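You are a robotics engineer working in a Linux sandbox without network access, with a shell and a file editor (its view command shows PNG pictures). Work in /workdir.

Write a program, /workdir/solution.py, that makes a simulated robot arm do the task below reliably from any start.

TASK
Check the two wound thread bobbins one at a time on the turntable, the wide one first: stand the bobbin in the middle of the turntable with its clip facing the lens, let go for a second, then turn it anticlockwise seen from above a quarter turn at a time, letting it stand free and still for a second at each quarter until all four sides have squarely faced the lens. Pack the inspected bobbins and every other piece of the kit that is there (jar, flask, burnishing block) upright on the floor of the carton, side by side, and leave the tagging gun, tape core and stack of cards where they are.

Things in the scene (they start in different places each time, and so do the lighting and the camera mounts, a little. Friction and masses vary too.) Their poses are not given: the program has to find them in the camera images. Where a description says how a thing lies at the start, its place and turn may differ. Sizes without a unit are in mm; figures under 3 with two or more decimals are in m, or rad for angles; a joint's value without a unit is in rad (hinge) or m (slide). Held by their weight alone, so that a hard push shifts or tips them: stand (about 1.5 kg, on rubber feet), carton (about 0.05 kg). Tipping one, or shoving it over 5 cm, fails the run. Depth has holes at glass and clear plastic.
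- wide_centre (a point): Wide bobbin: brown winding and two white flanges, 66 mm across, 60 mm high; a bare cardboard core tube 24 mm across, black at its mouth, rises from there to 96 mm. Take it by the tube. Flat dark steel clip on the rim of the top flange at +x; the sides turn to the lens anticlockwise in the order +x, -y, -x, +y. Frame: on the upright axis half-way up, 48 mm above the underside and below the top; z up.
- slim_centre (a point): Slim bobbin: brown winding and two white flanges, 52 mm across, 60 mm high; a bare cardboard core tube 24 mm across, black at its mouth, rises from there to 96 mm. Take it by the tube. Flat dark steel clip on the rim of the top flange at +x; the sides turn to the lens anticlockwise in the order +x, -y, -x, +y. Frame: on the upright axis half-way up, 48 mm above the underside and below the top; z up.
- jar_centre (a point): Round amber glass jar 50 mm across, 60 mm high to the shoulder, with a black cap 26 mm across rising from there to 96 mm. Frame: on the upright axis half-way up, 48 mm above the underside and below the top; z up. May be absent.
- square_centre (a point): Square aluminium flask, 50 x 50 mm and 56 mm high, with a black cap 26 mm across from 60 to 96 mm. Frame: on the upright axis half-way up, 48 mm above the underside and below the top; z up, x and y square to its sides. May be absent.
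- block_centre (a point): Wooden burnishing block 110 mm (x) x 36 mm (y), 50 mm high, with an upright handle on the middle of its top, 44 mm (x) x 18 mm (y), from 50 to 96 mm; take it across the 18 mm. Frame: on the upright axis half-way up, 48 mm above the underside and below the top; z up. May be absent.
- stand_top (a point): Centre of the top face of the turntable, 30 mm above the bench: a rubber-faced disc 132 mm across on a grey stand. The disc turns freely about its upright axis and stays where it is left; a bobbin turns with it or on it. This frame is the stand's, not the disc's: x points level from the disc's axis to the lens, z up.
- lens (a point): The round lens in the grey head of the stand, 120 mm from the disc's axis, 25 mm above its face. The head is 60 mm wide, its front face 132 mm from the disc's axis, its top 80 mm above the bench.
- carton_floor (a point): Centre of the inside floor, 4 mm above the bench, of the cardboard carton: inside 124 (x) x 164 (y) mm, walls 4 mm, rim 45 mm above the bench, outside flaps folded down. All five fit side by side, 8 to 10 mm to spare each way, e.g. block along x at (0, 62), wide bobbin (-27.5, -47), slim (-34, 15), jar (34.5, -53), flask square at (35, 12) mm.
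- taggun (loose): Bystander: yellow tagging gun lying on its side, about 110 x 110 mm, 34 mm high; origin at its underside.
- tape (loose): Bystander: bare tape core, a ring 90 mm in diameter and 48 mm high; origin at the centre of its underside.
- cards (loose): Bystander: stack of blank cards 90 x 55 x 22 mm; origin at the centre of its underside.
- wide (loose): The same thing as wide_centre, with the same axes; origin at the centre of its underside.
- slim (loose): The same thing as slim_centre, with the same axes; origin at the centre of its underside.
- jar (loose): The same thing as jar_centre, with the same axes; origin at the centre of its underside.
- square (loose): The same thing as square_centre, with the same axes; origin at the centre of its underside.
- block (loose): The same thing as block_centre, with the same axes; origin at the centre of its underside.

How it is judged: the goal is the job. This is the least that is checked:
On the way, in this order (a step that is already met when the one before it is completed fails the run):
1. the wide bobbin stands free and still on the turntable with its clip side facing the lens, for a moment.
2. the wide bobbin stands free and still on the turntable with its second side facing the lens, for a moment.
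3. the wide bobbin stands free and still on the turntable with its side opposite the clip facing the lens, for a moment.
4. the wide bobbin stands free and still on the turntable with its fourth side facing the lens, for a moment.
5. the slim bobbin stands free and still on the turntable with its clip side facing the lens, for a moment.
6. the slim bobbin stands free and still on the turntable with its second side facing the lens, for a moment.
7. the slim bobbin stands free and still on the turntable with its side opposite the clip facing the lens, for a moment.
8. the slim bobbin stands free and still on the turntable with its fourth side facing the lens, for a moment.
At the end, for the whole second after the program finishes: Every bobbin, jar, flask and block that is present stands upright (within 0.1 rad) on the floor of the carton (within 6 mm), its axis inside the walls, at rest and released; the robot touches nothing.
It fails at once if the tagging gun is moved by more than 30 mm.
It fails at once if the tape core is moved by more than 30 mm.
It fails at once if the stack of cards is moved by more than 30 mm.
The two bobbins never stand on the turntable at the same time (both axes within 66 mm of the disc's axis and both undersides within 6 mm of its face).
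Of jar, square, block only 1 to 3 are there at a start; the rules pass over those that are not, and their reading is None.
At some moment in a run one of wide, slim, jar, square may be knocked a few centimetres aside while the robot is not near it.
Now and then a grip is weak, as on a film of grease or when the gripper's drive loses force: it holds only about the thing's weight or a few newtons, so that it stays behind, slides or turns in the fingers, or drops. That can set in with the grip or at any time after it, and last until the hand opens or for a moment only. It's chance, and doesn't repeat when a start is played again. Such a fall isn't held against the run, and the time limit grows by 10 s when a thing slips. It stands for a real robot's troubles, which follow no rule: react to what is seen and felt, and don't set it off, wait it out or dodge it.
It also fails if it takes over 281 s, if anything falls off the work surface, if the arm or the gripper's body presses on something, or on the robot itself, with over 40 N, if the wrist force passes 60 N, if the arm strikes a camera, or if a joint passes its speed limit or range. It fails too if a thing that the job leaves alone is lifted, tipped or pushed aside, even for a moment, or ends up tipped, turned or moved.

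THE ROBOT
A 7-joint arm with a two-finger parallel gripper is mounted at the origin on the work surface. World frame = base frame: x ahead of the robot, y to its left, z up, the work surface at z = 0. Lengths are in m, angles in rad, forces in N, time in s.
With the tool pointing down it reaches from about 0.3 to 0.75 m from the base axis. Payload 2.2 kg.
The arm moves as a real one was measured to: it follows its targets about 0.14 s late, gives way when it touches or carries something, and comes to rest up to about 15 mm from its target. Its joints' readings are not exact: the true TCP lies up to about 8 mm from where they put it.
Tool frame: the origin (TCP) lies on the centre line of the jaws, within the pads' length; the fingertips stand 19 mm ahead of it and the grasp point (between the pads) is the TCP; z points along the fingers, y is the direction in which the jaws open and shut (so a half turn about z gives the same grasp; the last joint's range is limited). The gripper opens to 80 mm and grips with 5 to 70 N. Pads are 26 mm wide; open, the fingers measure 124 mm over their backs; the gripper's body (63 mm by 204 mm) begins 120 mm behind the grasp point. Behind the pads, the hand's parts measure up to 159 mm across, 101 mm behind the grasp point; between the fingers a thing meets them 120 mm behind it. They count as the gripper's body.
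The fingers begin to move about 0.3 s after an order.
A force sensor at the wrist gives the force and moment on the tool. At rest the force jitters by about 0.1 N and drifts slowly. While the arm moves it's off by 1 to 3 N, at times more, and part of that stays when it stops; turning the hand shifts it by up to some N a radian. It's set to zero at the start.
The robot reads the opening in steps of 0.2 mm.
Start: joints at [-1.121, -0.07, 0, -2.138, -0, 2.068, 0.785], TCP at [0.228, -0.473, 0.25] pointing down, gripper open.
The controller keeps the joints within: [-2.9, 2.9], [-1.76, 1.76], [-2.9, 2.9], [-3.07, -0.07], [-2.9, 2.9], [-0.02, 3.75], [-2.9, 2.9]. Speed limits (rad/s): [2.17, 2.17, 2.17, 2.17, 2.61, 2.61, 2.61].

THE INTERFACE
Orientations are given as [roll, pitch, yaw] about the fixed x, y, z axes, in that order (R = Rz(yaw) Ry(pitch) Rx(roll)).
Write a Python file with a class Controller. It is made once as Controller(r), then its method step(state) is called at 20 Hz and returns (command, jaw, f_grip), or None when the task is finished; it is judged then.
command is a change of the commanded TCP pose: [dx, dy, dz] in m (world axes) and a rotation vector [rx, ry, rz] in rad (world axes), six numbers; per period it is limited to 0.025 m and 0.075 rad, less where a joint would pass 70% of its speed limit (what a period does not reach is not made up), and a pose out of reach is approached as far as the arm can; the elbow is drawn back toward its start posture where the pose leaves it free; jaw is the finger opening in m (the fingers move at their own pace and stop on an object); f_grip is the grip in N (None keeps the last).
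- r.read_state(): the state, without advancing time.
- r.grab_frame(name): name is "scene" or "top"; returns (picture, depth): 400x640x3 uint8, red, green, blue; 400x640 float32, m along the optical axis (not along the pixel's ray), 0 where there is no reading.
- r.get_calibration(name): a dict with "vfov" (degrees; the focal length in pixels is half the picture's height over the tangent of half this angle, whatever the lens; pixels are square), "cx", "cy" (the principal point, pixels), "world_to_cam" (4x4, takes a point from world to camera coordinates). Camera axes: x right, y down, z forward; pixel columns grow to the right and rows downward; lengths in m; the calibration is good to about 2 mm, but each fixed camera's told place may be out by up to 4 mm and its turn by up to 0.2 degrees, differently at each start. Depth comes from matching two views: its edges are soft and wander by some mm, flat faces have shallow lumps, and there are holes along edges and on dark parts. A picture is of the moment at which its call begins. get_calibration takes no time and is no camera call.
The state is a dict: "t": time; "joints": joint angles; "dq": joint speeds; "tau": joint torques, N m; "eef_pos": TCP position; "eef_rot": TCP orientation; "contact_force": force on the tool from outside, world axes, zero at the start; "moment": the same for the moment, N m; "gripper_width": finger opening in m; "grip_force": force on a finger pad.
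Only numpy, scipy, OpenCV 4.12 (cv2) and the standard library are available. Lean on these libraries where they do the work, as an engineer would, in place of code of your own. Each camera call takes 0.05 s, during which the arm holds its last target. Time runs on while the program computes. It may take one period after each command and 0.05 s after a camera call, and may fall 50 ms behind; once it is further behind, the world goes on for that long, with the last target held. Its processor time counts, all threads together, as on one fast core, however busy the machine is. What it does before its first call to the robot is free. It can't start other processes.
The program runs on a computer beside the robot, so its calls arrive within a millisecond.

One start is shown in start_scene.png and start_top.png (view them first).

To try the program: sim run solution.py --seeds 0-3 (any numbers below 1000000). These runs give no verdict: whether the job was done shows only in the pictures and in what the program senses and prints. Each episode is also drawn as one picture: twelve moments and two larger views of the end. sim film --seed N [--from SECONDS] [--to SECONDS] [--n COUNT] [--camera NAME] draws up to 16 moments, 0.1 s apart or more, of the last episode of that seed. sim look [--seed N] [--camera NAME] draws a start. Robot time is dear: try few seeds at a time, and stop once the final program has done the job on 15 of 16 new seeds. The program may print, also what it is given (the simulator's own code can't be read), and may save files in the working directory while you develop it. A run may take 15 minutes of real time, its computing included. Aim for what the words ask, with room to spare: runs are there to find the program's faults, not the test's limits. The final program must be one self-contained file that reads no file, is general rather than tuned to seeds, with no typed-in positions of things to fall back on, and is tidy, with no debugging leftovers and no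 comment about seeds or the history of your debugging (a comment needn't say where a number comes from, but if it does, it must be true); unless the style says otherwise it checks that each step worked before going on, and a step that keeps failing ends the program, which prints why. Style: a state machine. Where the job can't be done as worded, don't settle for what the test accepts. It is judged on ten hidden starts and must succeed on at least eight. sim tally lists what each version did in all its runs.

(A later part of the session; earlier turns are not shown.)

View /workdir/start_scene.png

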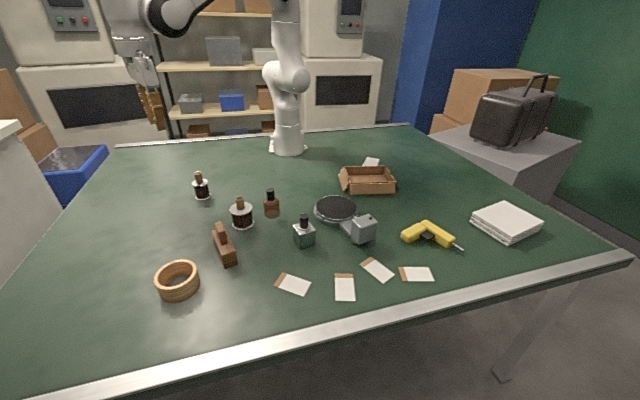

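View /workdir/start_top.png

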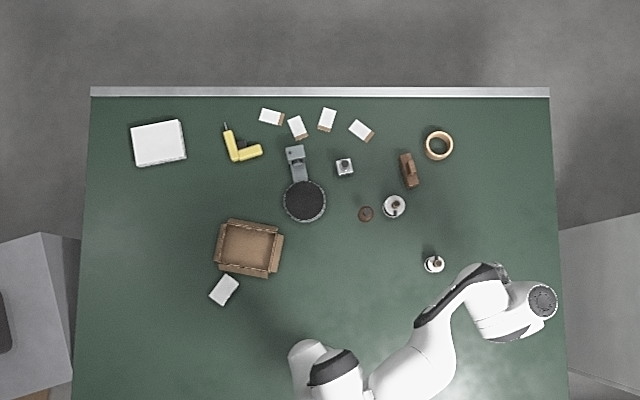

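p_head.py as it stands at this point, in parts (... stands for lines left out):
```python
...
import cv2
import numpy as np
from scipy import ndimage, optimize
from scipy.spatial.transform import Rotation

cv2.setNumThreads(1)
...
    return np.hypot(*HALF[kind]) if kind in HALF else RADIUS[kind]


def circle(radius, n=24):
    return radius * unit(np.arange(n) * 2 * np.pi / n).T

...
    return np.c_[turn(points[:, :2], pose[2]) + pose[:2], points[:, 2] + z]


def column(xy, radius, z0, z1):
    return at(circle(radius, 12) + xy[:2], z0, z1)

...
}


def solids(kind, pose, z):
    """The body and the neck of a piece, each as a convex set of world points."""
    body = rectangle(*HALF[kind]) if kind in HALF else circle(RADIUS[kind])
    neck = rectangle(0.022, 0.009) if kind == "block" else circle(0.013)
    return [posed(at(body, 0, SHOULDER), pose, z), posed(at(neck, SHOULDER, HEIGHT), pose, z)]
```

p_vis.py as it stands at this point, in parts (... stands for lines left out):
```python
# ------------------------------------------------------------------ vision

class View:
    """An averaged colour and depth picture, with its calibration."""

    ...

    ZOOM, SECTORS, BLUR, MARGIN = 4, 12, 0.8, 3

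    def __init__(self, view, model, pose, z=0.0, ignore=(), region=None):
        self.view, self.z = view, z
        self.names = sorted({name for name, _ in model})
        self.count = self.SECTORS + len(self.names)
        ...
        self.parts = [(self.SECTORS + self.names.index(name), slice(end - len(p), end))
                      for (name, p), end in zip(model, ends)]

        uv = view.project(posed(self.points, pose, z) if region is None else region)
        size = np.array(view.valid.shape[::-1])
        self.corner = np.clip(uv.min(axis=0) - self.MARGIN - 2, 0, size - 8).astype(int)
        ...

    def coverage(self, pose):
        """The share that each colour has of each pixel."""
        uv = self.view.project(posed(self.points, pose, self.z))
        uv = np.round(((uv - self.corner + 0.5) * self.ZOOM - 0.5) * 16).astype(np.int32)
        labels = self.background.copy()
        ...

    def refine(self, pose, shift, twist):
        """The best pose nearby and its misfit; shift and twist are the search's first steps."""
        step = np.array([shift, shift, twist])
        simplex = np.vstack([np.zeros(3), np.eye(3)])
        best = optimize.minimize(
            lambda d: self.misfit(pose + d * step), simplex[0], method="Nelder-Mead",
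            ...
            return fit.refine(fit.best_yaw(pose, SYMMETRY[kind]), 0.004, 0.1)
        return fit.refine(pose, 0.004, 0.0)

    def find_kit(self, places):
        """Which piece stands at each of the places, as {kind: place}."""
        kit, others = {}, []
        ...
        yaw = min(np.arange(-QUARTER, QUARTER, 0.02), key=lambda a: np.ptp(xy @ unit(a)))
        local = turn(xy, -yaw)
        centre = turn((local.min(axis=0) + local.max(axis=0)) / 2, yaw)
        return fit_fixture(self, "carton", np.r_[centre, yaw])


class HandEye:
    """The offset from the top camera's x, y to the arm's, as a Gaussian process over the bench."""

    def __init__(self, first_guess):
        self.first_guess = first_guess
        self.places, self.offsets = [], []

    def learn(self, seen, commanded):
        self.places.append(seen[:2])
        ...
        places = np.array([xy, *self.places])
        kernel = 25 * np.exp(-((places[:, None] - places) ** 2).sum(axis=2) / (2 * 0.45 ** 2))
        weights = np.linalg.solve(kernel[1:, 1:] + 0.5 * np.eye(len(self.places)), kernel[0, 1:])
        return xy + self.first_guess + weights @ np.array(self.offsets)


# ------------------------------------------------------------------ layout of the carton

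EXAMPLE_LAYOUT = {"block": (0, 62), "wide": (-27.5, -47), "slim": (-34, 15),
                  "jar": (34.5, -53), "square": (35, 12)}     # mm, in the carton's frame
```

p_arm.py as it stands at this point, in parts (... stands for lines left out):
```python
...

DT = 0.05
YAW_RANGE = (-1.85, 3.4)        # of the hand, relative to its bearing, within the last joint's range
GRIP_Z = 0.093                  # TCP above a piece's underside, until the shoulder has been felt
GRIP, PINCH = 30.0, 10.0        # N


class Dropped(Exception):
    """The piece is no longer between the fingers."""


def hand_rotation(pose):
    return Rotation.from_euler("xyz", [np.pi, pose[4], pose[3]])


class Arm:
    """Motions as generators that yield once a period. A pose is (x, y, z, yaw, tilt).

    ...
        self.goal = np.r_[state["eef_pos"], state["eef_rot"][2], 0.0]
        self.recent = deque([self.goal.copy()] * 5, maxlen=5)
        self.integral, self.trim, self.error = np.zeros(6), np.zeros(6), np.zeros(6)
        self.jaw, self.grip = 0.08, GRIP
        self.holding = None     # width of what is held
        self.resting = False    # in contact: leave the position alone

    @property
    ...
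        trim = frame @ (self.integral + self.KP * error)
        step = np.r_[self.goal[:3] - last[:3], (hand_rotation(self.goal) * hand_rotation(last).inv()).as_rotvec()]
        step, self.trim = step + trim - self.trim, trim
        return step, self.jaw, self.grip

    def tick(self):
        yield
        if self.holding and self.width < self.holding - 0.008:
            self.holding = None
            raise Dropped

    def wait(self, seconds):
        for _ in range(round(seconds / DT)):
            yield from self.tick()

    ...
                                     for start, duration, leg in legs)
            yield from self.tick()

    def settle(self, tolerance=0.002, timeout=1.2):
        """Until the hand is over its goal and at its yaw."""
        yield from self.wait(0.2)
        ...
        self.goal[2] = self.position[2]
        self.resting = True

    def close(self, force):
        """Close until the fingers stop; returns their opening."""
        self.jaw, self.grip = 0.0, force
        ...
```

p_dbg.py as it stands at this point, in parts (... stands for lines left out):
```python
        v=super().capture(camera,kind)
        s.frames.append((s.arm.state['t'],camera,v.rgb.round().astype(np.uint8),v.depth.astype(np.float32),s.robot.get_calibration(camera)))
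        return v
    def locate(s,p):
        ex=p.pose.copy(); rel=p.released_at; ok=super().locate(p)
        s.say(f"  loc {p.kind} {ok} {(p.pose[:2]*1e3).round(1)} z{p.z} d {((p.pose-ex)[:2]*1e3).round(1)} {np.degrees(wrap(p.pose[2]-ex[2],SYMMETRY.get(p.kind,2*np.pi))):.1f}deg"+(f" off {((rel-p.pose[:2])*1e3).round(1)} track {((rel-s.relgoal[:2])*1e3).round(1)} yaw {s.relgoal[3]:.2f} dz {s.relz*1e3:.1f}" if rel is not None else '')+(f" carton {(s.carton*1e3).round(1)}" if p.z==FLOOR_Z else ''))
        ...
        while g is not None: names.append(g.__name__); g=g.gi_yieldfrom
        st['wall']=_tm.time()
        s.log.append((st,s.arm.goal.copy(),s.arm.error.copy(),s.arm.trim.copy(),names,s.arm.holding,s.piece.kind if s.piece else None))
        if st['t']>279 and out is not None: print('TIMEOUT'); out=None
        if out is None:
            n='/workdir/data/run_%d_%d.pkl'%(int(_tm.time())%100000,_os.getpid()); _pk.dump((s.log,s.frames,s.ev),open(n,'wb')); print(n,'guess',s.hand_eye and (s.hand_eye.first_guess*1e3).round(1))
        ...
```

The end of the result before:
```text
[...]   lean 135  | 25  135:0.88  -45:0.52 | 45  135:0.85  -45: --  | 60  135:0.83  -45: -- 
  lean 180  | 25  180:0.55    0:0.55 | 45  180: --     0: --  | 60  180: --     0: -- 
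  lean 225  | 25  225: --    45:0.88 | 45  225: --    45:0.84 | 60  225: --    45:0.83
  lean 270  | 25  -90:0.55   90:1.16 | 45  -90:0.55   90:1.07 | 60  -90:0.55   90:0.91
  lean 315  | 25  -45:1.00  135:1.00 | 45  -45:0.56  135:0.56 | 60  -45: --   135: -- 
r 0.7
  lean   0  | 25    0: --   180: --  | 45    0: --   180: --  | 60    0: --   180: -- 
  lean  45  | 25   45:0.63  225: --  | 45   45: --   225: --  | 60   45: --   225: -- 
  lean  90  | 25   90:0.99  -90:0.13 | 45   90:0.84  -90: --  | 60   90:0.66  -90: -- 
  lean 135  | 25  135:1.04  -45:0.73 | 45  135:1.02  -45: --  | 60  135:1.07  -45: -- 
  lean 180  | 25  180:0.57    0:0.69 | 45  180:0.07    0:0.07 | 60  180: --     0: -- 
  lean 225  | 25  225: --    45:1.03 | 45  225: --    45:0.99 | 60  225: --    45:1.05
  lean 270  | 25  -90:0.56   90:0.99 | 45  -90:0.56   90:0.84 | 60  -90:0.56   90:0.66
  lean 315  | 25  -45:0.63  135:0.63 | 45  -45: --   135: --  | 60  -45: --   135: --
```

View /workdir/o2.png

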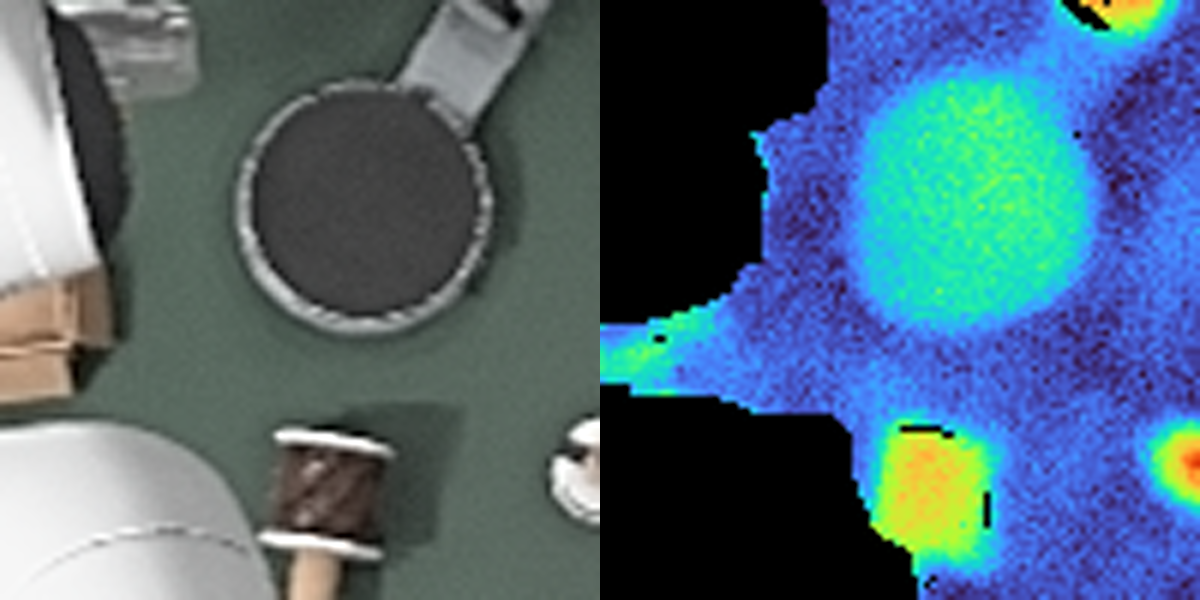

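```bash
cd /workdir; python3 - <<'E'
from ed import sub
# ---- geometry
sub('p_head.py','''def column(''','''def laid(points, pose, z):
    """Points of a fallen piece in the world, given (x, y, heading, pitch) of its axis and the
    height z, all at the middle of its body. Its own x stays level."""
    along, up = turn(np.c_[points[:, 2] - SHOULDER / 2, points[:, 1]], pose[3]).T
    return np.c_[turn(np.c_[along, points[:, 0]], pose[2]) + pose[:2], up + z]


def column(''')
sub('p_head.py','''def solids(kind, pose, z):
    """The body and the neck of a piece, each as a convex set of world points."""
    body = rectangle(*HALF[kind]) if kind in HALF else circle(RADIUS[kind])
    neck = rectangle(0.022, 0.009) if kind == "block" else circle(0.013)
    return [posed(at(body, 0, SHOULDER), pose, z), posed(at(neck, SHOULDER, HEIGHT), pose, z)]
''','''def outlines(kind):
    """Cross-sections of a piece's body and neck."""
    body = rectangle(*HALF[kind]) if kind in HALF else circle(RADIUS[kind])
    neck = rectangle(HANDLE_LENGTH / 2, NECK[kind] / 2) if kind == "block" else circle(NECK[kind] / 2)
    return body, neck


def fallen_model(kind, neck_nearer):
    """A piece seen from the side, painted from its farther end to its nearer one."""
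    body, neck = outlines(kind)
    top = {"block": 0.050, "square": 0.056}.get(kind, SHOULDER)
    stack = [("body", body, 0, top), ("neck", neck, top, HEIGHT)]
    if kind in BOBBINS:
        stack[:1] = [("flange", body, 0, 0.003), ("winding", circle(RADIUS[kind] - 0.0045), 0.003, 0.057),
                     ("flange", body, 0.057, top)]
    if not neck_nearer:
        stack = [(name, outline, z1, z0) for name, outline, z0, z1 in reversed(stack)]
    return [part for layer in stack for part in prism(*layer)]
''')
sub('p_head.py','''def circle(''','''def lying_height(kind):
    """Height of the axis of a piece that lies on its side."""
    return HALF[kind][1] if kind in HALF else RADIUS[kind]


def circle(''')
# ---- vision
sub('p_vis.py','''ignore=(), region=None):
        self.view, self.z = view, z''','''ignore=(), region=None, place=posed):
        self.view, self.z, self.place = view, z, place''')
sub('p_vis.py','view.project(posed(self.points, pose, z) if','view.project(place(self.points, pose, z) if')
sub('p_vis.py','self.view.project(posed(self.points, pose, self.z))','self.view.project(self.place(self.points, pose, self.z))')
sub('p_vis.py','''        step = np.array([shift, shift, twist])
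        simplex = np.vstack([np.zeros(3), np.eye(3)])''','''        step = np.r_[shift, shift, np.full(len(pose) - 2, twist)]
        simplex = np.vstack([np.zeros(len(pose)), np.eye(len(pose))])''')
sub('p_vis.py','maxfev=70','maxfev=25 * len(pose)')
sub('p_vis.py','''    def find_kit(''','''    def find_fallen(self, kind, near, background, ignore):
        """(x, y, heading, pitch) and height of a piece that isn't upright, or None.

        It is whatever stands out from the background heights and isn't among the ignored solids.
        """
        new = np.where(self.valid, self.area & (self.height > background + 0.016), kind == "jar")
        for points in ignore:
            new &= ~ndimage.binary_dilation(self.outline(points), iterations=3)
        labels, _ = ndimage.label(ndimage.binary_opening(new & ~self.robot, np.ones((4, 4))))
        blobs = [labels == i for i in np.flatnonzero(np.bincount(labels.ravel()) > 110) if i]
        blob = min(blobs, key=lambda b: apart(self.on_plane(b, 0.03).mean(axis=0), near), default=None)
        if blob is None:
            return None
        z = lying_height(kind)
        if kind != "jar":
            raised = np.percentile(self.height[blob], 70) - 2 * z
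            z += raised if raised > 0.008 else 0.0
        xy = self.on_plane(blob, z).mean(axis=0)
        if apart(xy, near) > SEARCH_RADIUS + 0.1:
            return None
        region = column(xy, 0.072, z, z)

        def fit_at(pose):
            neck_nearer = np.r_[np.cos(pose[3]) * unit(pose[2]), np.sin(pose[3])] @ (self.eye - [*xy, z]) > 0
            return Fit(self, fallen_model(kind, neck_nearer), pose, z, ignore, region, laid)

        starts = [np.r_[xy - 0.004 * unit(a), a, 0.0] for a in np.arange(16) * np.pi / 8]
        starts.sort(key=lambda pose: fit_at(pose).misfit(pose))
        tried = [fit_at(pose).refine(pose, 0.005, 0.2) for pose in starts[:4]]
        pose = min(tried, key=lambda result: result[1])[0]
        return fit_at(pose).refine(pose, 0.002, 0.1)[0], z

    def find_kit(''')
sub('p_vis.py','''class View:''','''SEARCH_RADIUS = 0.2             # round the place where a piece was lost


class View:''')
# ---- arm
sub('p_arm.py','''GRIP_Z = 0.093                  # TCP above a piece's underside, until the shoulder has been felt
GRIP, PINCH = 30.0, 10.0        # N
''','''FINGERTIP = 0.019               # ahead of the TCP
GRIP = 40.0                     # N
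''')
sub('p_arm.py','''def hand_rotation''','''class WeakGrip(Exception):
    """The force on the pads has fallen off."""


def hand_rotation''')
sub('p_arm.py','''        self.jaw, self.grip = 0.08, GRIP
        self.holding = None     # width of what is held
''','''        self.jaw = 0.08
        self.holding = None     # width of what is held
        self.weakened = False   # the present grip has been weak
''')
sub('p_arm.py','return step, self.jaw, self.grip','return step, self.jaw, GRIP')
sub('p_arm.py','''            raise Dropped
''','''            raise Dropped
        if self.holding and self.state["grip_force"] < 0.75 * GRIP:
            self.weakened = True
''')
s=open('p_arm.py').read()
a=s.index('    def move('); b=s.index('    def settle(')
s=s[:a]+'''    def move(self, *poses, speed=0.3, bulge=np.zeros(2), need_grip=False):
        """Through the poses, each leg starting just before the last one ends.

        The middle of the last leg is displaced sideways by bulge.
        """
        self.resting = False
        origin, legs, end = self.goal.copy(), [], 0.0
        for i, leg in enumerate(np.diff([origin, *poses], axis=0)):
            bow = np.r_[bulge, 0, 0, 0] * (i == len(poses) - 1)
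            length = np.hypot(np.linalg.norm(leg[:3]), 2.3 * np.linalg.norm(bow))
            twist = abs(leg[3]) + 1.3 * abs(leg[4])
            duration = max(length / speed, 2.0 * np.sqrt(length), twist / 0.85, 0.2)
            start = max(end - 0.2, 0.0)
            legs.append((start, duration, leg, bow))
            end = start + duration
        for t in np.arange(DT, end + DT, DT):
            self.goal = origin.copy()
            for start, duration, leg, bow in legs:
                u = (1 - np.cos(np.pi * np.clip((t - start) / duration, 0, 1))) / 2
                self.goal += u * leg + 4 * u * (1 - u) * bow
            yield from self.tick()
            if need_grip and self.weakened:
                raise WeakGrip

    def brake(self):
        """Bring the goal to a stop from whatever speed it has."""
        step = self.recent[-1] - self.recent[-2]
        for share in (0.75, 0.5, 0.25):
            self.goal += share * step
            yield from self.tick()

'''+s[b:]
a=s.index('    def close(')
s=s[:a]+'''    def close(self):
        """Close until the fingers stop; returns their opening."""
        self.jaw, self.resting, self.weakened = 0.0, True, False
        widths = deque(maxlen=3)
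        for i in range(40):
            yield
            widths.append(self.width)
            if i > 8 and np.ptp(widths) < 0.0005:
                break
        return self.width

    def open(self, width):
        self.jaw, self.holding = width, None
        for _ in range(30):
            yield
            if self.width > width - 0.004:
                break


'''
open('p_arm.py','w').write(s)
E
cat > p_task.py <<'E'
# ------------------------------------------------------------------ the job

FACING_TOLERANCE = 0.085        # rad, of a bobbin's side to the lens
CENTRE_TOLERANCE = 0.006        # of a bobbin to the disc's axis
STAND_TIME = 1.5                # s, for which each side is shown at least
WIDE_OPEN, AJAR = 0.066, 0.046  # jaw openings
GRIP_Z = 0.087                  # TCP above a piece's underside: fingertips 8 mm above the shoulder
CLEARANCE = 0.022               # of what is carried, above what it passes over
MAX_FAILURES = 5                # of one step with one piece


class GiveUp(Exception):
    """The job can't be finished."""


@dataclass(eq=False)
class Piece:
    kind: str
    pose: np.ndarray            # x, y, yaw in the top camera's coordinates
    z: float = 0.0              # height of what it stands on
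    sides_shown: int = 0
    packed: bool = False
    anchor: np.ndarray = None   # x, y of its axis in the arm's coordinates, if the arm put it there
    just_placed: bool = False   # and the camera hasn't seen it since

    @property
    def needs_inspection(self):
        return self.kind in BOBBINS and self.sides_shown < 4

    @property
    def solids(self):
        """Its body and its neck, each as a convex set of world points."""
        body, neck = outlines(self.kind)
        return [posed(points, self.pose, self.z) for points in (at(body, 0, SHOULDER), at(neck, SHOULDER, HEIGHT))]

    @property
    def circles(self):
        """Rows of (x, y, radius, height) that cover it."""
        body, neck = [(0, span(self.kind))], [(0, 0.013)]
        if self.kind == "block":
            body, neck = [(x, 0.025) for x in (-0.037, 0, 0.037)], [(x, 0.012) for x in (-0.014, 0, 0.014)]
        return [(*(self.pose[:2] + x * unit(self.pose[2])), radius, self.z + height)
                for part, height in ((body, SHOULDER), (neck, HEIGHT)) for x, radius in part]


class Controller:
    """A state machine. Each state is a generator that runs the arm and returns the next state.

    survey -> look -> pick -> carry -> set_down -> look ...; look leads on to inspect for a bobbin
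    on the turntable, to check_packing for a piece in the carton and to fetch_fallen -> stand_up
    for one that has toppled; a failing grip leads to put_back or recover; finish ends the job.
    """

    def __init__(self, r):
        self.robot = r
        self.arm = self.view = self.hand_eye = None
        self.stand = self.carton = None     # x, y, yaw in the top camera's coordinates
        self.background = None      # height of the scene without the kit, per pixel
        self.clutter = None         # circles that cover the bystanders
        self.pieces, self.slots = [], {}
        self.piece = None           # the one being worked on
        self.target = None          # where it is to stand: x, y, and the hand's yaw there
        self.off_axis = 0.0         # of the held piece, along the pads' width
        self.fallen = None          # pose and height of a toppled piece
        self.z_error = 0.006        # the arm's height reading less the true one; a safe guess until felt
        self.z_felt = False
        self.free_since = 0.0
        self.failures, self.shifts = Counter(), Counter()
        self.machine = self.run()

    def step(self, state):
        self.arm = self.arm or Arm(state)
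        self.arm.state = state
        return self.arm.command() if next(self.machine, "finished") is None else None

    def run(self):
        state = self.survey
        try:
            while state:
                try:
                    state = yield from state()
                except WeakGrip:
                    state = self.put_back
                except Dropped:
                    state = self.recover
        except GiveUp as reason:
            self.say(f"giving up: {reason}")

    def say(self, text):
        print(f"{self.arm.state['t']:6.1f} s  {text}")

    def failed(self, why):
        """Count a failed step; one that keeps failing ends the job."""
        why = f"{self.piece.kind}: {why}" if self.piece else why
        self.say(why)
        self.failures[why] += 1
        if self.failures[why] >= MAX_FAILURES:
            raise GiveUp(f"{why} ({MAX_FAILURES} times)")

    # ---- states

    def survey(self):
        """Find the stand, the carton and the kit, and plan the packing."""
        yield
        view = self.view = self.capture("top", Overhead)
        self.stand, self.carton = view.find_stand(), view.find_carton()
        if self.stand is None or self.carton is None:
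            self.failed("can't see the stand and the carton")
            return self.survey
        kit = view.find_kit(self.peaks())
        if not all(kind in kit for kind in BOBBINS):
            self.failed("can't see both bobbins")
            return self.survey
        self.pieces = [Piece(kind, view.find_piece(kind, kit[kind])) for kind in ORDER if kind in kit]
        self.slots = plan_layout([piece.kind for piece in self.pieces])
        self.map_background()
        from_side = fit_fixture(self.capture("scene"), "stand", self.stand, shifts=(0.006, 0.002))
        self.hand_eye = HandEye(np.clip((from_side - self.stand)[:2] / 2, -0.007, 0.007))
        self.say(f"found {', '.join(self.slots)}")
        return self.next_piece()

    def look(self):
        """Find the piece with the arm out of the way, and decide what it needs."""
        piece = self.piece
        wanted = [column(piece.pose, span(piece.kind) + 0.035, 0, HEIGHT + piece.z)]
        if piece.kind not in BOBBINS or piece.sides_shown >= 3:
            wanted.append(self.carton_outline())
        yield from self.observe(wanted)
        if not self.locate():
            return self.search
        if piece.needs_inspection and piece.z == DISC_Z:
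            return self.inspect
        if not piece.needs_inspection and piece.z == FLOOR_Z and piece.anchor is not None:
            return self.check_packing
        return self.pick

    def search(self):
        """The piece doesn't stand where it should: take a wider look."""
        piece = self.piece
        self.failed("not found standing")
        piece.anchor = None
        yield from self.observe([column(piece.pose, SEARCH_RADIUS, 0, SHOULDER)])
        if self.locate(SEARCH_RADIUS + 0.1):
            return self.look
        others = [points for p in self.pieces if p is not piece for points in p.solids]
        self.fallen = self.view.find_fallen(piece.kind, piece.pose, self.background, others)
        return self.fetch_fallen if self.fallen else self.search

    def inspect(self):
        """The bobbin stands free on the turntable: count its side if that faces the lens."""
        piece = self.piece
        off_centre, off_angle = apart(piece.pose, self.stand), self.turn_needed()
        if off_centre < CENTRE_TOLERANCE and abs(off_angle) < FACING_TOLERANCE:
            yield from self.arm.wait(self.free_since + STAND_TIME - self.robot.read_state()["t"])
            piece.sides_shown += 1
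            self.say(f"{piece.kind}: side {piece.sides_shown} shown, {np.degrees(off_angle):+.1f} deg "
                     f"and {1000 * off_centre:.1f} mm off")
        else:
            self.failed(f"side {piece.sides_shown + 1} is not yet squarely before the lens")
        return self.pick

    def pick(self):
        """Take hold of the piece, centring it first unless the arm knows exactly where it is."""
        arm, piece = self.arm, self.piece
        if piece.needs_inspection:
            place, angle = self.stand[:2], self.turn_needed()
            angles = [angle] if piece.z == DISC_Z else [angle, angle - np.copysign(2 * np.pi, angle)]
        else:
            place, period = self.slot_for(piece), SYMMETRY.get(piece.kind)
            angles = (wrap(self.carton[2] - piece.pose[2], period) + period * np.arange(-2, 3) if period
                      else np.arange(-6, 7) * np.pi / 8)
        yaw, angle = self.plan_grasp(angles, place)
        self.target = np.r_[place, yaw + angle]
        if piece.anchor is None:
            reached = yield from self.centre(yaw)
        else:
            reached = yield from self.approach(piece.anchor, piece.z + GRIP_Z, yaw, AJAR + 0.006)
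        if not reached or not (yield from self.grasp(NECK[piece.kind])):
            return self.look
        self.off_axis = (piece.anchor - arm.position[:2]) @ unit(yaw)
        return self.carry

    def carry(self):
        """Lift the piece and bring it above its place, over clear bench where possible."""
        arm, piece = self.arm, self.piece
        piece.pose[2] += self.target[2] - arm.goal[3]
        hop = piece.z > 0 and apart(piece.pose, self.target) < 0.015
        if hop:
            bulge, height = np.zeros(2), piece.z + (0.012 if piece.z == DISC_Z else 0.025)
        else:
            bulge, height = self.route(piece.pose, self.target, span(piece.kind))
        z = height + GRIP_Z + self.z_error
        yield from arm.move(arm.pose(z=z), self.over_target(z), speed=0.25, bulge=bulge, need_grip=not hop)
        yield from arm.settle(tolerance=0.003)
        return self.set_down

    def set_down(self):
        """Lower the piece until it stands; if it lands on an edge instead, shift it and try again."""
        arm, piece = self.arm, self.piece
        level = self.level_at(self.target)
        standing = level + GRIP_Z + self.z_error
        touched = yield from arm.lower(standing - 0.020, speed=0.035)
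        short = arm.position[2] - standing
        if touched and level == FLOOR_Z and short > 0.030:
            self.failed("caught on the way into the carton")
            self.target[:2] += self.way_off_edge(on_rim=short < 0.048)
            z = arm.position[2] + CLEARANCE
            yield from arm.move(arm.pose(z=z), self.over_target(z))
            yield from arm.settle()
            return self.set_down
        if not touched:
            self.failed("felt no touchdown")
        yield from arm.wait(0.15)
        piece.pose[:2], piece.z, piece.just_placed = self.target[:2], level, True
        piece.anchor = arm.position[:2] + self.off_axis * unit(arm.goal[3])
        if not touched or (arm.weakened and level != FLOOR_Z):
            piece.anchor = None
        yield from arm.open(AJAR)
        self.free_since = arm.state["t"]
        return self.look

    def check_packing(self):
        """The piece stands in the carton: accept it, unless it takes room that the others need."""
        yield
        piece, packed = self.piece, self.packed_places()
        waiting = {p.kind: self.slots[p.kind] for p in self.pieces if not p.packed and p is not piece}
        if waiting:
            slots, gap = spread({**packed, piece.kind: self.to_carton(piece.pose)}, waiting)
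            _, possible = spread(packed, {piece.kind: self.slots[piece.kind], **waiting})
            if piece.kind in SYMMETRY:
                gap -= span(piece.kind) / 2 * abs(wrap(piece.pose[2] - self.carton[2], SYMMETRY[piece.kind]))
            self.say(f"  gap {gap*1e3:.1f} of {possible*1e3:.1f}")  #DBG
            if gap < min(possible - 0.0009, 0.004) and self.shifts[piece.kind] < 2:
                self.shifts[piece.kind] += 1
                self.say(f"{piece.kind}: moving it up to make room")
                return self.pick
            self.slots.update(slots)
        piece.packed = True
        self.say(f"{piece.kind}: packed")
        return self.next_piece()

    def put_back(self):
        """The grip has weakened on the way: set the piece down at the nearest safe place."""
        arm, piece = self.arm, self.piece
        self.failed("the grip weakened")
        yield from arm.brake()
        here = self.hand_eye.to_camera(arm.goal)
        places = [piece.pose[:2].copy(), self.target[:2], self.free_place(here, span(piece.kind) + 0.02)]
        place = min(places, key=lambda xy: apart(xy, here))
        if place is not places[1]:
            piece.pose[2] += arm.goal[3] - self.target[2]
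            self.target = np.r_[place, arm.goal[3]]
        yield from arm.move(self.over_target(arm.goal[2]), speed=0.2)
        return self.set_down

    def recover(self):
        """The piece has left the fingers: stop, open them and look for it."""
        arm, piece = self.arm, self.piece
        self.failed("slipped out of the fingers")
        piece.pose[:2], piece.anchor = self.hand_eye.to_camera(arm.position), None
        yield from arm.brake()
        yield from arm.open(AJAR)
        self.free_since = arm.state["t"]
        return self.look

    def fetch_fallen(self):
        """Take the toppled piece by its neck, from above, to a place with room to tilt the hand."""
        arm, piece = self.arm, self.piece
        pose, z = self.fallen
        self.say(f"{piece.kind}: has toppled; standing it up")
        self.say(f"  fallen {pose.round(3)} {z:.3f}")  #DBG
        piece.pose[:2] = pose[:2]
        neck = laid(np.array([[0, 0, 0.083]]), pose, z)[0]
        place = self.free_place(neck, 0.125, reach=(0.39, 0.62))
        final_yaw = bearing(place) + QUARTER
        yaws = pose[2] + np.pi * np.arange(-3, 4)
        yaw = min(yaws, key=lambda y: abs(y - bearing(neck) - QUARTER + 0.3))
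        width = HANDLE_LENGTH if piece.kind == "block" else NECK[piece.kind]
        if not ((yield from self.approach(self.hand_eye.to_arm(neck), max(neck[2], FINGERTIP + 0.006), yaw,
                                          width + 0.036)) and (yield from self.grasp(width))):
            return self.search
        bulge, height = self.route(neck, place, 0.085)
        z = max(height + lying_height(piece.kind) + 0.015, neck[2] + 0.030) + self.z_error
        yield from arm.move(arm.pose(z=z), arm.pose(self.hand_eye.to_arm(place), z, final_yaw),
                            speed=0.2, bulge=bulge)
        self.target = np.r_[place, final_yaw]
        self.fallen = np.array([*place, pose[2] + final_yaw - yaw, pose[3]]), z
        return self.stand_up

    def stand_up(self):
        """Lay the piece down, grip it anew with the hand tilted to its neck's end, and swing it upright."""
        arm, piece = self.arm, self.piece
        heading, pitch = self.fallen[0][2:]
        side = np.sign(np.cos(heading - arm.goal[3]))   # the tilt's sign that leans the hand to the neck's end
        first_tilt, width = 0.6, arm.holding
        if pitch < first_tilt:
            lying = max(lying_height(piece.kind) + 0.004, 0.029) + self.z_error
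            yield from arm.move(arm.pose(z=lying + 0.030, tilt=side * pitch))
            yield from arm.lower(lying - 0.012, speed=0.04)
            yield from arm.open(width + 0.018)
            outward = arm.goal[:2] + 0.004 * unit(heading)
            yield from arm.move(arm.pose(outward, lying + 0.002, tilt=side * pitch),
                                arm.pose(outward, lying + 0.002, tilt=side * first_tilt))
            yield from arm.settle(tolerance=0.003, timeout=0.4)
            if not (yield from self.grasp(width + 0.004)):
                return self.search
            pitch = first_tilt
        last_tilt, z = side * (pitch - QUARTER), HEIGHT + 0.020 + self.z_error
        yield from arm.move(arm.pose(z=z, tilt=arm.goal[4]), arm.pose(z=z, tilt=last_tilt))
        yield from arm.wait(0.2)
        yield from arm.lower(0.065 + self.z_error, speed=0.035)
        yield from arm.open(min(width + 0.030, 0.08))
        piece.pose[:2], piece.z = self.target[:2], 0.0
        away = 0.06 * np.sin(last_tilt) * unit(arm.goal[3])
        yield from arm.move(arm.pose(arm.goal[:2] + away, arm.goal[2] + 0.075, tilt=last_tilt))
        return self.look

    def finish(self):
        """Make sure that everything still stands in the carton."""
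        yield from self.observe([self.carton_outline()])
        self.track()
        if not all(piece.packed for piece in self.pieces):
            return self.next_piece()
        self.say("done")
        return None

    def next_piece(self):
        self.piece = next((piece for piece in self.pieces if not piece.packed), None)
        return self.look if self.piece else self.finish

    # ---- seeing

    def capture(self, camera, kind=View):
        frames = [self.robot.grab_frame(camera) for _ in range(2)]
        return kind(frames, self.robot.get_calibration(camera))

    def map_background(self):
        """Remember what is on the bench besides the kit."""
        view = self.view
        kit = np.any([view.outline(points) for piece in self.pieces for points in piece.solids], axis=0)
        heights = np.where(ndimage.binary_dilation(kit, iterations=5) | ~view.area, 0, view.height)
        self.background = ndimage.maximum_filter(heights, 5)
        things = ndimage.binary_opening(heights > 0.014, iterations=1)
        things[1::2], things[:, 1::2] = False, False
        self.clutter = np.c_[view.xy[things], np.full(things.sum(), 0.006), np.minimum(heights[things] + 0.01, 0.05)]

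    def observe(self, wanted):
        """Take the arm to a nearby place where it hides none of the wanted solids, and take a picture."""
        arm = self.arm
        hulls = [self.view.hull(points) for points in wanted]
        z = max(arm.goal[2], self.travel_z())

        def clear(xy):
            outward, left = unit(bearing(xy)), unit(bearing(xy) + QUARTER)
            hand = np.r_[column(xy, 0.110, z + 0.10, z + 0.20), column(xy, 0.070, z, z + 0.42)]
            forearm = np.r_[column(xy - 0.09 * outward + 0.03 * left, 0.105, z + 0.30, z + 0.40),
                            column(0.3 * xy, 0.10, 0.65, 0.70)]
            return not any(cv2.intersectConvexConvex(self.view.hull(part), hull)[0] > 0
                           for part in (hand, forearm) for hull in hulls)

        onward = next((p.pose for p in self.pieces if not p.packed and p.z != FLOOR_Z), arm.goal)
        places = [arm.goal[:2]] + [radius * unit(angle) for radius in (0.36, 0.44, 0.52, 0.60)
                                   for angle in np.arange(-1.5, 1.5, 0.07)]
        places.sort(key=lambda xy: apart(xy, arm.goal) + 0.7 * apart(xy, onward))
        xy = next(filter(clear, places), places[-1])
        unwind = 4 * min(apart(xy, arm.goal), 0.2)
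        yaw = arm.goal[3] + np.clip(bearing(xy) + np.mean(YAW_RANGE) - arm.goal[3], -unwind, unwind)
        yield from arm.move(arm.pose(z=z, tilt=arm.goal[4]), arm.pose(xy, z, reachable_yaw(yaw, xy)))
        yield from arm.wait(0.15)
        self.view = self.capture("top", Overhead)

    def peaks(self):
        """Things as tall as a piece, other than the stand's head."""
        head = self.stand[:2] + HEAD_X * unit(self.stand[2])
        return [p for p in self.view.peaks() if np.any(np.abs(turn(p[:2] - head, -self.stand[2])) > (0.032, 0.038))]

    def visible(self, points):
        return not self.view.robot[self.view.outline(points)].any()

    def measure(self, piece, peak):
        """The exact pose of the piece that stands at a peak."""
        neighbours = [s for p in self.pieces if p is not piece and apart(p.pose, peak) < 0.15 for s in p.solids]
        pose = self.view.find_piece(piece.kind, peak, piece.z, neighbours)
        return pose if apart(pose, peak) < 0.014 else np.r_[peak[:2], pose[2]]

    def track(self, radius=0.1):
        """Follow the other pieces and the carton if they have moved; returns the present piece's peak."""
        pieces = [p for p in self.pieces if p is self.piece or self.visible(p.solids[1])]
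        peaks = [p for p in self.peaks() if -0.022 < p[2] - self.level_at(p) - HEIGHT < 0.014]
        cost = np.full((len(pieces), len(peaks) + len(pieces)), np.sqrt(radius))
        cost[:, :len(peaks)] = [[np.sqrt(apart(piece.pose, peak)) for peak in peaks] for piece in pieces]
        matches = {pieces[i]: peaks[j] for i, j in zip(*optimize.linear_sum_assignment(cost)) if j < len(peaks)}
        for piece in pieces:
            peak = matches.get(piece)
            if piece is self.piece or (peak is not None and apart(peak, piece.pose) < 0.013 and not piece.packed):
                continue
            if peak is not None:
                piece.z = self.level_at(peak)
                pose = self.measure(piece, peak)
                if apart(pose, piece.pose) < 0.004:
                    continue
                piece.pose, piece.anchor = pose, None
                self.say(f"{piece.kind}: has been moved")
            if piece.packed and (peak is None or piece.z != FLOOR_Z):
                self.failed(f"the packed {piece.kind} no longer stands in the carton")
                piece.packed, piece.anchor = False, None
        if self.visible(posed(at(rectangle(*INSIDE + 0.02), RIM_Z), self.carton)):
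            inside = [s for p in self.pieces if apart(p.pose, self.carton) < 0.16 for s in p.solids]
            self.carton = self.view.follow_carton(self.carton, inside)
        return matches.get(self.piece)

    def locate(self, radius=0.1):
        """Update the piece's pose from the last picture; returns whether it was found upright."""
        piece = self.piece
        peak = self.track(radius)
        if peak is None:
            return False
        expected, piece.z = piece.pose, self.level_at(peak)
        piece.pose = self.measure(piece, peak)
        if apart(piece.pose, expected) > (0.016 if piece.just_placed else 0.004):
            piece.anchor = None
        if piece.anchor is not None and piece.just_placed:
            if piece.kind in BOBBINS and not self.arm.weakened:
                self.hand_eye.learn(piece.pose, piece.anchor)
            if apart(self.hand_eye.to_arm(piece.pose), piece.anchor) > 0.003:
                piece.anchor = self.hand_eye.to_arm(piece.pose)
        piece.just_placed = False
        return True

    # ---- planning

    def to_carton(self, xy):
        return turn(xy[:2] - self.carton[:2], -self.carton[2])

    def level_at(self, xy):
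        """Height of what a piece at xy would stand on."""
        if np.all(np.abs(self.to_carton(xy)) < INSIDE):
            return FLOOR_Z
        return DISC_Z if apart(xy, self.stand) < DISC_R else 0.0

    def carton_outline(self):
        return posed(at(rectangle(*INSIDE + 0.025), 0, HEIGHT), self.carton)

    def packed_places(self):
        return {p.kind: self.to_carton(p.pose) for p in self.pieces if p.packed}

    def slot_for(self, piece):
        """Where to put the piece in the carton, given those that are there already."""
        waiting = {p.kind: self.slots[p.kind] for p in self.pieces if not p.packed}
        self.slots.update(spread(self.packed_places(), waiting)[0])
        slot = self.slots[piece.kind]
        if not any(self.level_at(xy) == FLOOR_Z for xy in self.hand_eye.places):
            room = INSIDE - HALF.get(piece.kind, RADIUS.get(piece.kind)) - 0.007
            slot = np.clip(slot, -room, room)   # the arm's error here is still unknown
        return self.carton[:2] + turn(slot, self.carton[2])

    def way_off_edge(self, on_rim):
        """A small step for the held piece away from the nearest walls, or the nearest neighbours."""
        packed = self.packed_places()

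        def room(step):
            places = np.array([*packed.values(), self.to_carton(self.target[:2] + step)])
            g = gaps([*packed, self.piece.kind], places, len(packed))
            is_wall = np.arange(len(g)) < 4
            return -np.exp(-(g - 0.004 * (is_wall == on_rim)) / 0.002).sum()

        return max(circle(0.002, 16), key=room)

    def turn_needed(self):
        """Angle by which the bobbin has to turn for its next side to face the lens."""
        return wrap(self.stand[2] + self.piece.sides_shown * QUARTER - self.piece.pose[2])

    def over_target(self, z):
        """The arm's pose that puts the held piece's axis over the target."""
        yaw = self.target[2]
        return self.arm.pose(self.hand_eye.to_arm(self.target) - self.off_axis * unit(yaw), z, yaw)

    def travel_z(self):
        """Height at which the empty hand clears everything."""
        return max(piece.z for piece in self.pieces) + HEIGHT + FINGERTIP + 0.016 + self.z_error

    def obstacles(self, above=0.0):
        """Rows of (x, y, radius, height) that cover all that is higher than `above` but the present piece."""
        rows = [(*self.stand[:2], 0.069, DISC_Z), *self.clutter]
        rows += [(*(self.stand[:2] + turn((HEAD_X, y), self.stand[2])), 0.028, HEAD_Z) for y in (-0.013, 0.013)]
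        rows += [(*(self.carton[:2] + turn(corner, self.carton[2])), 0.055, RIM_Z)
                 for corner in rectangle(0.030, 0.050)]
        rows = np.array(rows + [row for p in self.pieces if p is not self.piece for row in p.circles])
        return rows[rows[:, 3] > above]

    def free_place(self, near, room, reach=(0.33, 0.70)):
        """The nearest place on the bench with so much room round it, or else the roomiest."""
        things = self.obstacles()
        places = np.array([radius * unit(angle) for radius in np.arange(*reach, 0.02)
                           for angle in np.arange(-1.15, 1.15, 0.04)])
        free = (cdist(places, things[:, :2]) - things[:, 2]).min(axis=1)
        return places[np.argmin(np.linalg.norm(places - near[:2], axis=1) + 20 * np.maximum(room - free, 0))]

    def route(self, start, end, radius):
        """The bulge of a path that passes over as little as it can, and the height that clears that."""
        things = self.obstacles()
        u = np.linspace(0, 1, 30)[:, None]
        chord, routes = end[:2] - start[:2], []
        for share in np.arange(-0.4, 0.41, 0.05):
            bulge = share * turn(chord, QUARTER)
            path = start[:2] + u * chord + 4 * u * (1 - u) * bulge
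            under = cdist(path, things[:, :2]) < things[:, 2] + radius + 0.014
            steps = np.linalg.norm(np.diff(path, axis=0), axis=1)
            out_of_reach = np.maximum(np.abs(np.linalg.norm(path, axis=1) - 0.52) - 0.20, 0).max()
            height = things[under.any(axis=0), 3].max(initial=0.0)
            cost = steps @ (1 + 3 * under.any(axis=1)[1:]) + 2 * height + 100 * out_of_reach
            routes.append((cost, bulge, height + CLEARANCE))
        return min(routes, key=lambda route: route[0])[1:]

    def plan_grasp(self, angles, place):
        """The hand's yaw for taking the piece, and which of the angles to turn it by on its way."""
        piece, things = self.piece, self.obstacles(above=0.07)
        yaws = piece.pose[2] + np.pi * np.arange(-3, 4) if piece.kind == "block" else np.arange(-3.2, 4.6, 0.15)
        plans = []
        for yaw in yaws[reachable_yaw(yaws, piece.pose) == yaws]:
            room, first = finger_room(piece.pose, yaw, AJAR + 0.006, things), yaw
            if piece.anchor is None:
                first = self.pinch_yaw(yaw)
                room = min(room, finger_room(piece.pose, first, WIDE_OPEN, things))
            for angle in angles:
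                if reachable_yaw(yaw + angle, place) == yaw + angle:
                    turning = abs(first - self.arm.goal[3]) + abs(angle)
                    score = room + finger_room(place, yaw + angle, AJAR, things) - 0.001 * turning
                    plans.append((score, yaw, angle))
        return max(plans)[1:]

    def pinch_yaw(self, yaw):
        """The hand's yaw for the centring pinch, at right angles to the grasp."""
        options = [y for y in (yaw - QUARTER, yaw + QUARTER) if reachable_yaw(y, self.piece.pose) == y]
        return min(options, key=lambda y: abs(y - self.arm.goal[3]))

    # ---- handling

    def approach(self, xy, z, yaw, opening):
        """Bring the open fingers down round the piece's neck; returns whether they got there."""
        arm = self.arm
        arm.jaw, above = opening, max(self.travel_z(), z + 0.04)
        yield from arm.move(arm.pose(z=max(above, arm.goal[2])), arm.pose(xy, above, yaw))
        yield from arm.settle(tolerance=0.005)
        if (yield from arm.lower(z + self.z_error, speed=0.07, limit=5.0)):
            if arm.position[2] - z - self.z_error > 0.008:
                self.failed("a finger came down on something")
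                self.piece.anchor = None
                return False
            yield from arm.move(arm.pose(z=arm.position[2] + 0.005))
        yield from arm.settle(tolerance=0.0015, timeout=0.4)
        return True

    def centre(self, yaw):
        """Let the piece hang for a moment in a pinch at right angles to the grasp, which puts it on the
        tool axis that way; then turn the open hand to the grasp. Returns whether that worked."""
        arm, piece = self.arm, self.piece
        neck = HANDLE_LENGTH if piece.kind == "block" else NECK[piece.kind]
        opening = min(neck + WIDE_OPEN - NECK["wide"], 0.08)
        xy, z = self.hand_eye.to_arm(piece.pose), piece.z + GRIP_Z
        if not ((yield from self.approach(xy, z, self.pinch_yaw(yaw), opening)) and (yield from self.grasp(neck))):
            return False
        gripped_at = arm.position[2]
        yield from arm.move(arm.pose(z=gripped_at + 0.009))
        yield from arm.wait(0.25)
        yield from arm.lower(gripped_at - 0.006, speed=0.03, limit=3.0)
        piece.anchor = arm.position[:2].copy()
        opening = neck + 0.024
        yield from arm.open(opening)
        if not self.z_felt and piece.kind == "wide":
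            yield from self.feel_flange()
        things = self.obstacles(above=0.07)
        if any(finger_room(piece.pose, y, opening, things) < 0.005 for y in np.linspace(arm.goal[3], yaw, 9)):
            return (yield from self.approach(piece.anchor, z, yaw, AJAR))
        yield from arm.move(arm.pose(z=z + self.z_error), arm.pose(piece.anchor, z + self.z_error, yaw))
        yield from arm.settle(tolerance=0.0015, timeout=0.4)
        return True

    def feel_flange(self):
        """Touch the bobbin's top flange with the fingertips, to learn the arm's error in height."""
        arm, touching = self.arm, self.piece.z + SHOULDER + FINGERTIP
        yield from arm.wait(0.2)
        if (yield from arm.lower(touching - 0.012, speed=0.02, limit=2.5)):
            self.z_error, self.z_felt = arm.position[2] - touching, True
        self.say(f"  z_error {self.z_error*1e3:.1f}")  #DBG

    def grasp(self, neck):
        """Close on the piece; returns whether its neck is between the pads."""
        width = yield from self.arm.close()
        if not neck - 0.009 < width < neck + 0.004:
            self.failed("the fingers did not close on its neck")
            self.say(f"  width {width:.4f}")  #DBG
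            self.piece.anchor = None
            yield from self.arm.open(min(0.08, max(AJAR + 0.01, width + 0.02)))
            return False
        self.arm.holding = width
        return True
E
python3 - <<'E'
from ed import sub
sub('p_head.py','from scipy.spatial.transform','from scipy.spatial.distance import cdist\nfrom scipy.spatial.transform')
sub('p_arm.py','''class Arm:''','''def reachable_yaw(yaw, xy):
    return np.clip(yaw, bearing(xy) + YAW_RANGE[0], bearing(xy) + YAW_RANGE[1])


def finger_room(xy, yaw, opening, circles):
    """Gap between the open fingers and circles (x, y, radius, ...), counted up to what is ample."""
    outside = np.abs(turn(circles[:, :2] - xy[:2], -yaw)) - (0.013, opening / 2 + 0.022)
    return min((np.hypot(*np.maximum(outside, 0).T) - circles[:, 2]).min(), 0.012)


class Arm:''')
sub('p_vis.py','''        return xy + self.first_guess + weights @ np.array(self.offsets)
''','''        return xy + self.first_guess + weights @ np.array(self.offsets)

    def to_camera(self, xy):
        return 2 * xy[:2] - self.to_arm(xy)
''')
sub('p_vis.py','''        return fit_fixture(self, "carton", np.r_[centre, yaw])
''','''        return fit_fixture(self, "carton", np.r_[centre, yaw])

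    def follow_carton(self, pose, ignore):
        """The carton's pose, given its last one; it is light and may have been shoved."""
        new = fit_fixture(self, "carton", pose, ignore, shifts=(0.002,))
        change = new - pose
        if np.hypot(*change[:2]) < 0.001 and abs(change[2]) < 0.012:
            return pose + 0.3 * change
        return fit_fixture(self, "carton", new, ignore, shifts=(0.008, 0.003, 0.001))
''')
s=open('p_dbg.py').read()
a=s.index('    def locate'); b=s.index('    def step')
s=s[:a]+'''    def locate(s,*a):
        p=s.piece; ex=p.pose.copy(); rel=p.anchor if p.just_placed else None; ok=super().locate(*a)
        if rel is not None or not ok or apart(ex,p.pose)>.003:
          s.say(f"  loc {p.kind} {ok} z{p.z} d {((p.pose-ex)[:2]*1e3).round(1)} {np.degrees(wrap(p.pose[2]-ex[2],SYMMETRY.get(p.kind,2*np.pi))):.1f}deg"+(f" off {((rel-p.pose[:2])*1e3).round(1)} oa {s.off_axis*1e3:.1f} yaw {s.target[2]:.2f} dz {s.relz*1e3:.1f}" if rel is not None else '')+(f" carton {(s.carton*1e3).round(1)}" if p.z==FLOOR_Z else ''))
        s.ev.append((s.arm.state['t'],('loc',len(s.frames)-1,p.kind,s.stand.copy(),s.carton.copy(),[(q.kind,q.pose.copy(),q.z,q.packed) for q in s.pieces])))
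        return ok
    def set_down(s):
        n=yield from super().set_down()
        s.relz=s.arm.position[2]-s.piece.z-GRIP_Z-s.z_error
        return n
'''+s[b:]
s=s.replace("if st['t']>279","if st['t']>getattr(s,'tmax',279)")
open('p_dbg.py','w').write(s)
E
sh build.sh; OMP_NUM_THREADS=1 python3 t4.py | cut -c1-100; OMP_NUM_THREADS=1 python3 -c "
from an import *
from solution import *
import time
log,fr,ev=run('24326')
class R:
    k=0
    def grab_frame(s,n): f=[f for f in fr if f[1]==n][s.k]; return f[2],f[3]
    def get_calibration(s,n): return [f for f in fr if f[1]==n][0][4]
r=R(); c=Controller(r)
for k in range(3): c.step(log[0][0])
r.k=-1; c.view=c.capture('top',Overhead); t=time.time()
print(c.view.find_fallen('wide',c.stand,c.background,[s for p in c.pieces[1:] for s in p.solids]),time.time()-t,len(c.clutter))
t=time.time();print(c.free_place(c.stand,.125,(.39,.62)),time.time()-t);t=time.time();print(c.route(c.pieces[0].pose,c.carton,.033),time.time()-t)
"
```

```text
   0.0 s  found wide, slim, block, jar
2.9s [ 0.568  0.004 -0.58 ] [0.541 0.26  0.11 ] [-0.0064 -0.0016] [('wide', [0.635, -0.282, 0.337]),
   0.0 s  found wide, slim, block, jar
2.6s [ 0.589 -0.01   0.546] [ 0.589  0.206 -0.046] [ 0.0018 -0.0058] [('wide', [0.616, -0.302, 0.952
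   0.0 s  found wide, slim, square, block, jar
2.7s [ 0.429  0.079 -0.478] [ 0.441  0.403 -0.221] [-0.0021  0.    ] [('wide', [0.675, -0.249, 4.971
   0.0 s  found wide, slim
1.9s [ 0.428 -0.039  0.113] [ 0.396  0.363 -0.172] [0.0018 0.0006] [('wide', [0.463, -0.416, 1.463])
   0.0 s  found wide, slim, square
2.5s [ 0.545  0.019 -0.523] [ 0.548  0.235 -0.168] [0.0001 0.0025] [('wide', [0.61, -0.195, 2.601]),
   0.0 s  found wide, slim, square
2.4s [ 0.599  0.019 -0.249] [ 0.391  0.254 -0.232] [-0.0003 -0.0012] [('wide', [0.459, -0.163, 2.92]
   0.0 s  found wide, slim, square, block, jar
2.9s [ 0.527  0.027 -0.145] [ 0.457  0.277 -0.08 ] [0.     0.0016] [('wide', [0.317, -0.344, 1.639])
   0.0 s  found wide, slim, square, block, jar
2.8s [ 0.539 -0.01  -0.324] [0.514 0.345 0.162] [0.0002 0.0014] [('wide', [0.538, -0.282, 5.708]), (
   0.0 s  found wide, slim, square, block, jar
(array([0.39929623, 0.02706991, 2.97855636, 0.12373965]), 0.033) 1.2114620208740234 1199
[0.32834138 0.2104565 ] 0.17461133003234863
(array([-0.13544004, -0.02372394]), np.float64(0.08199999999999999)) 0.01866459846496582
```

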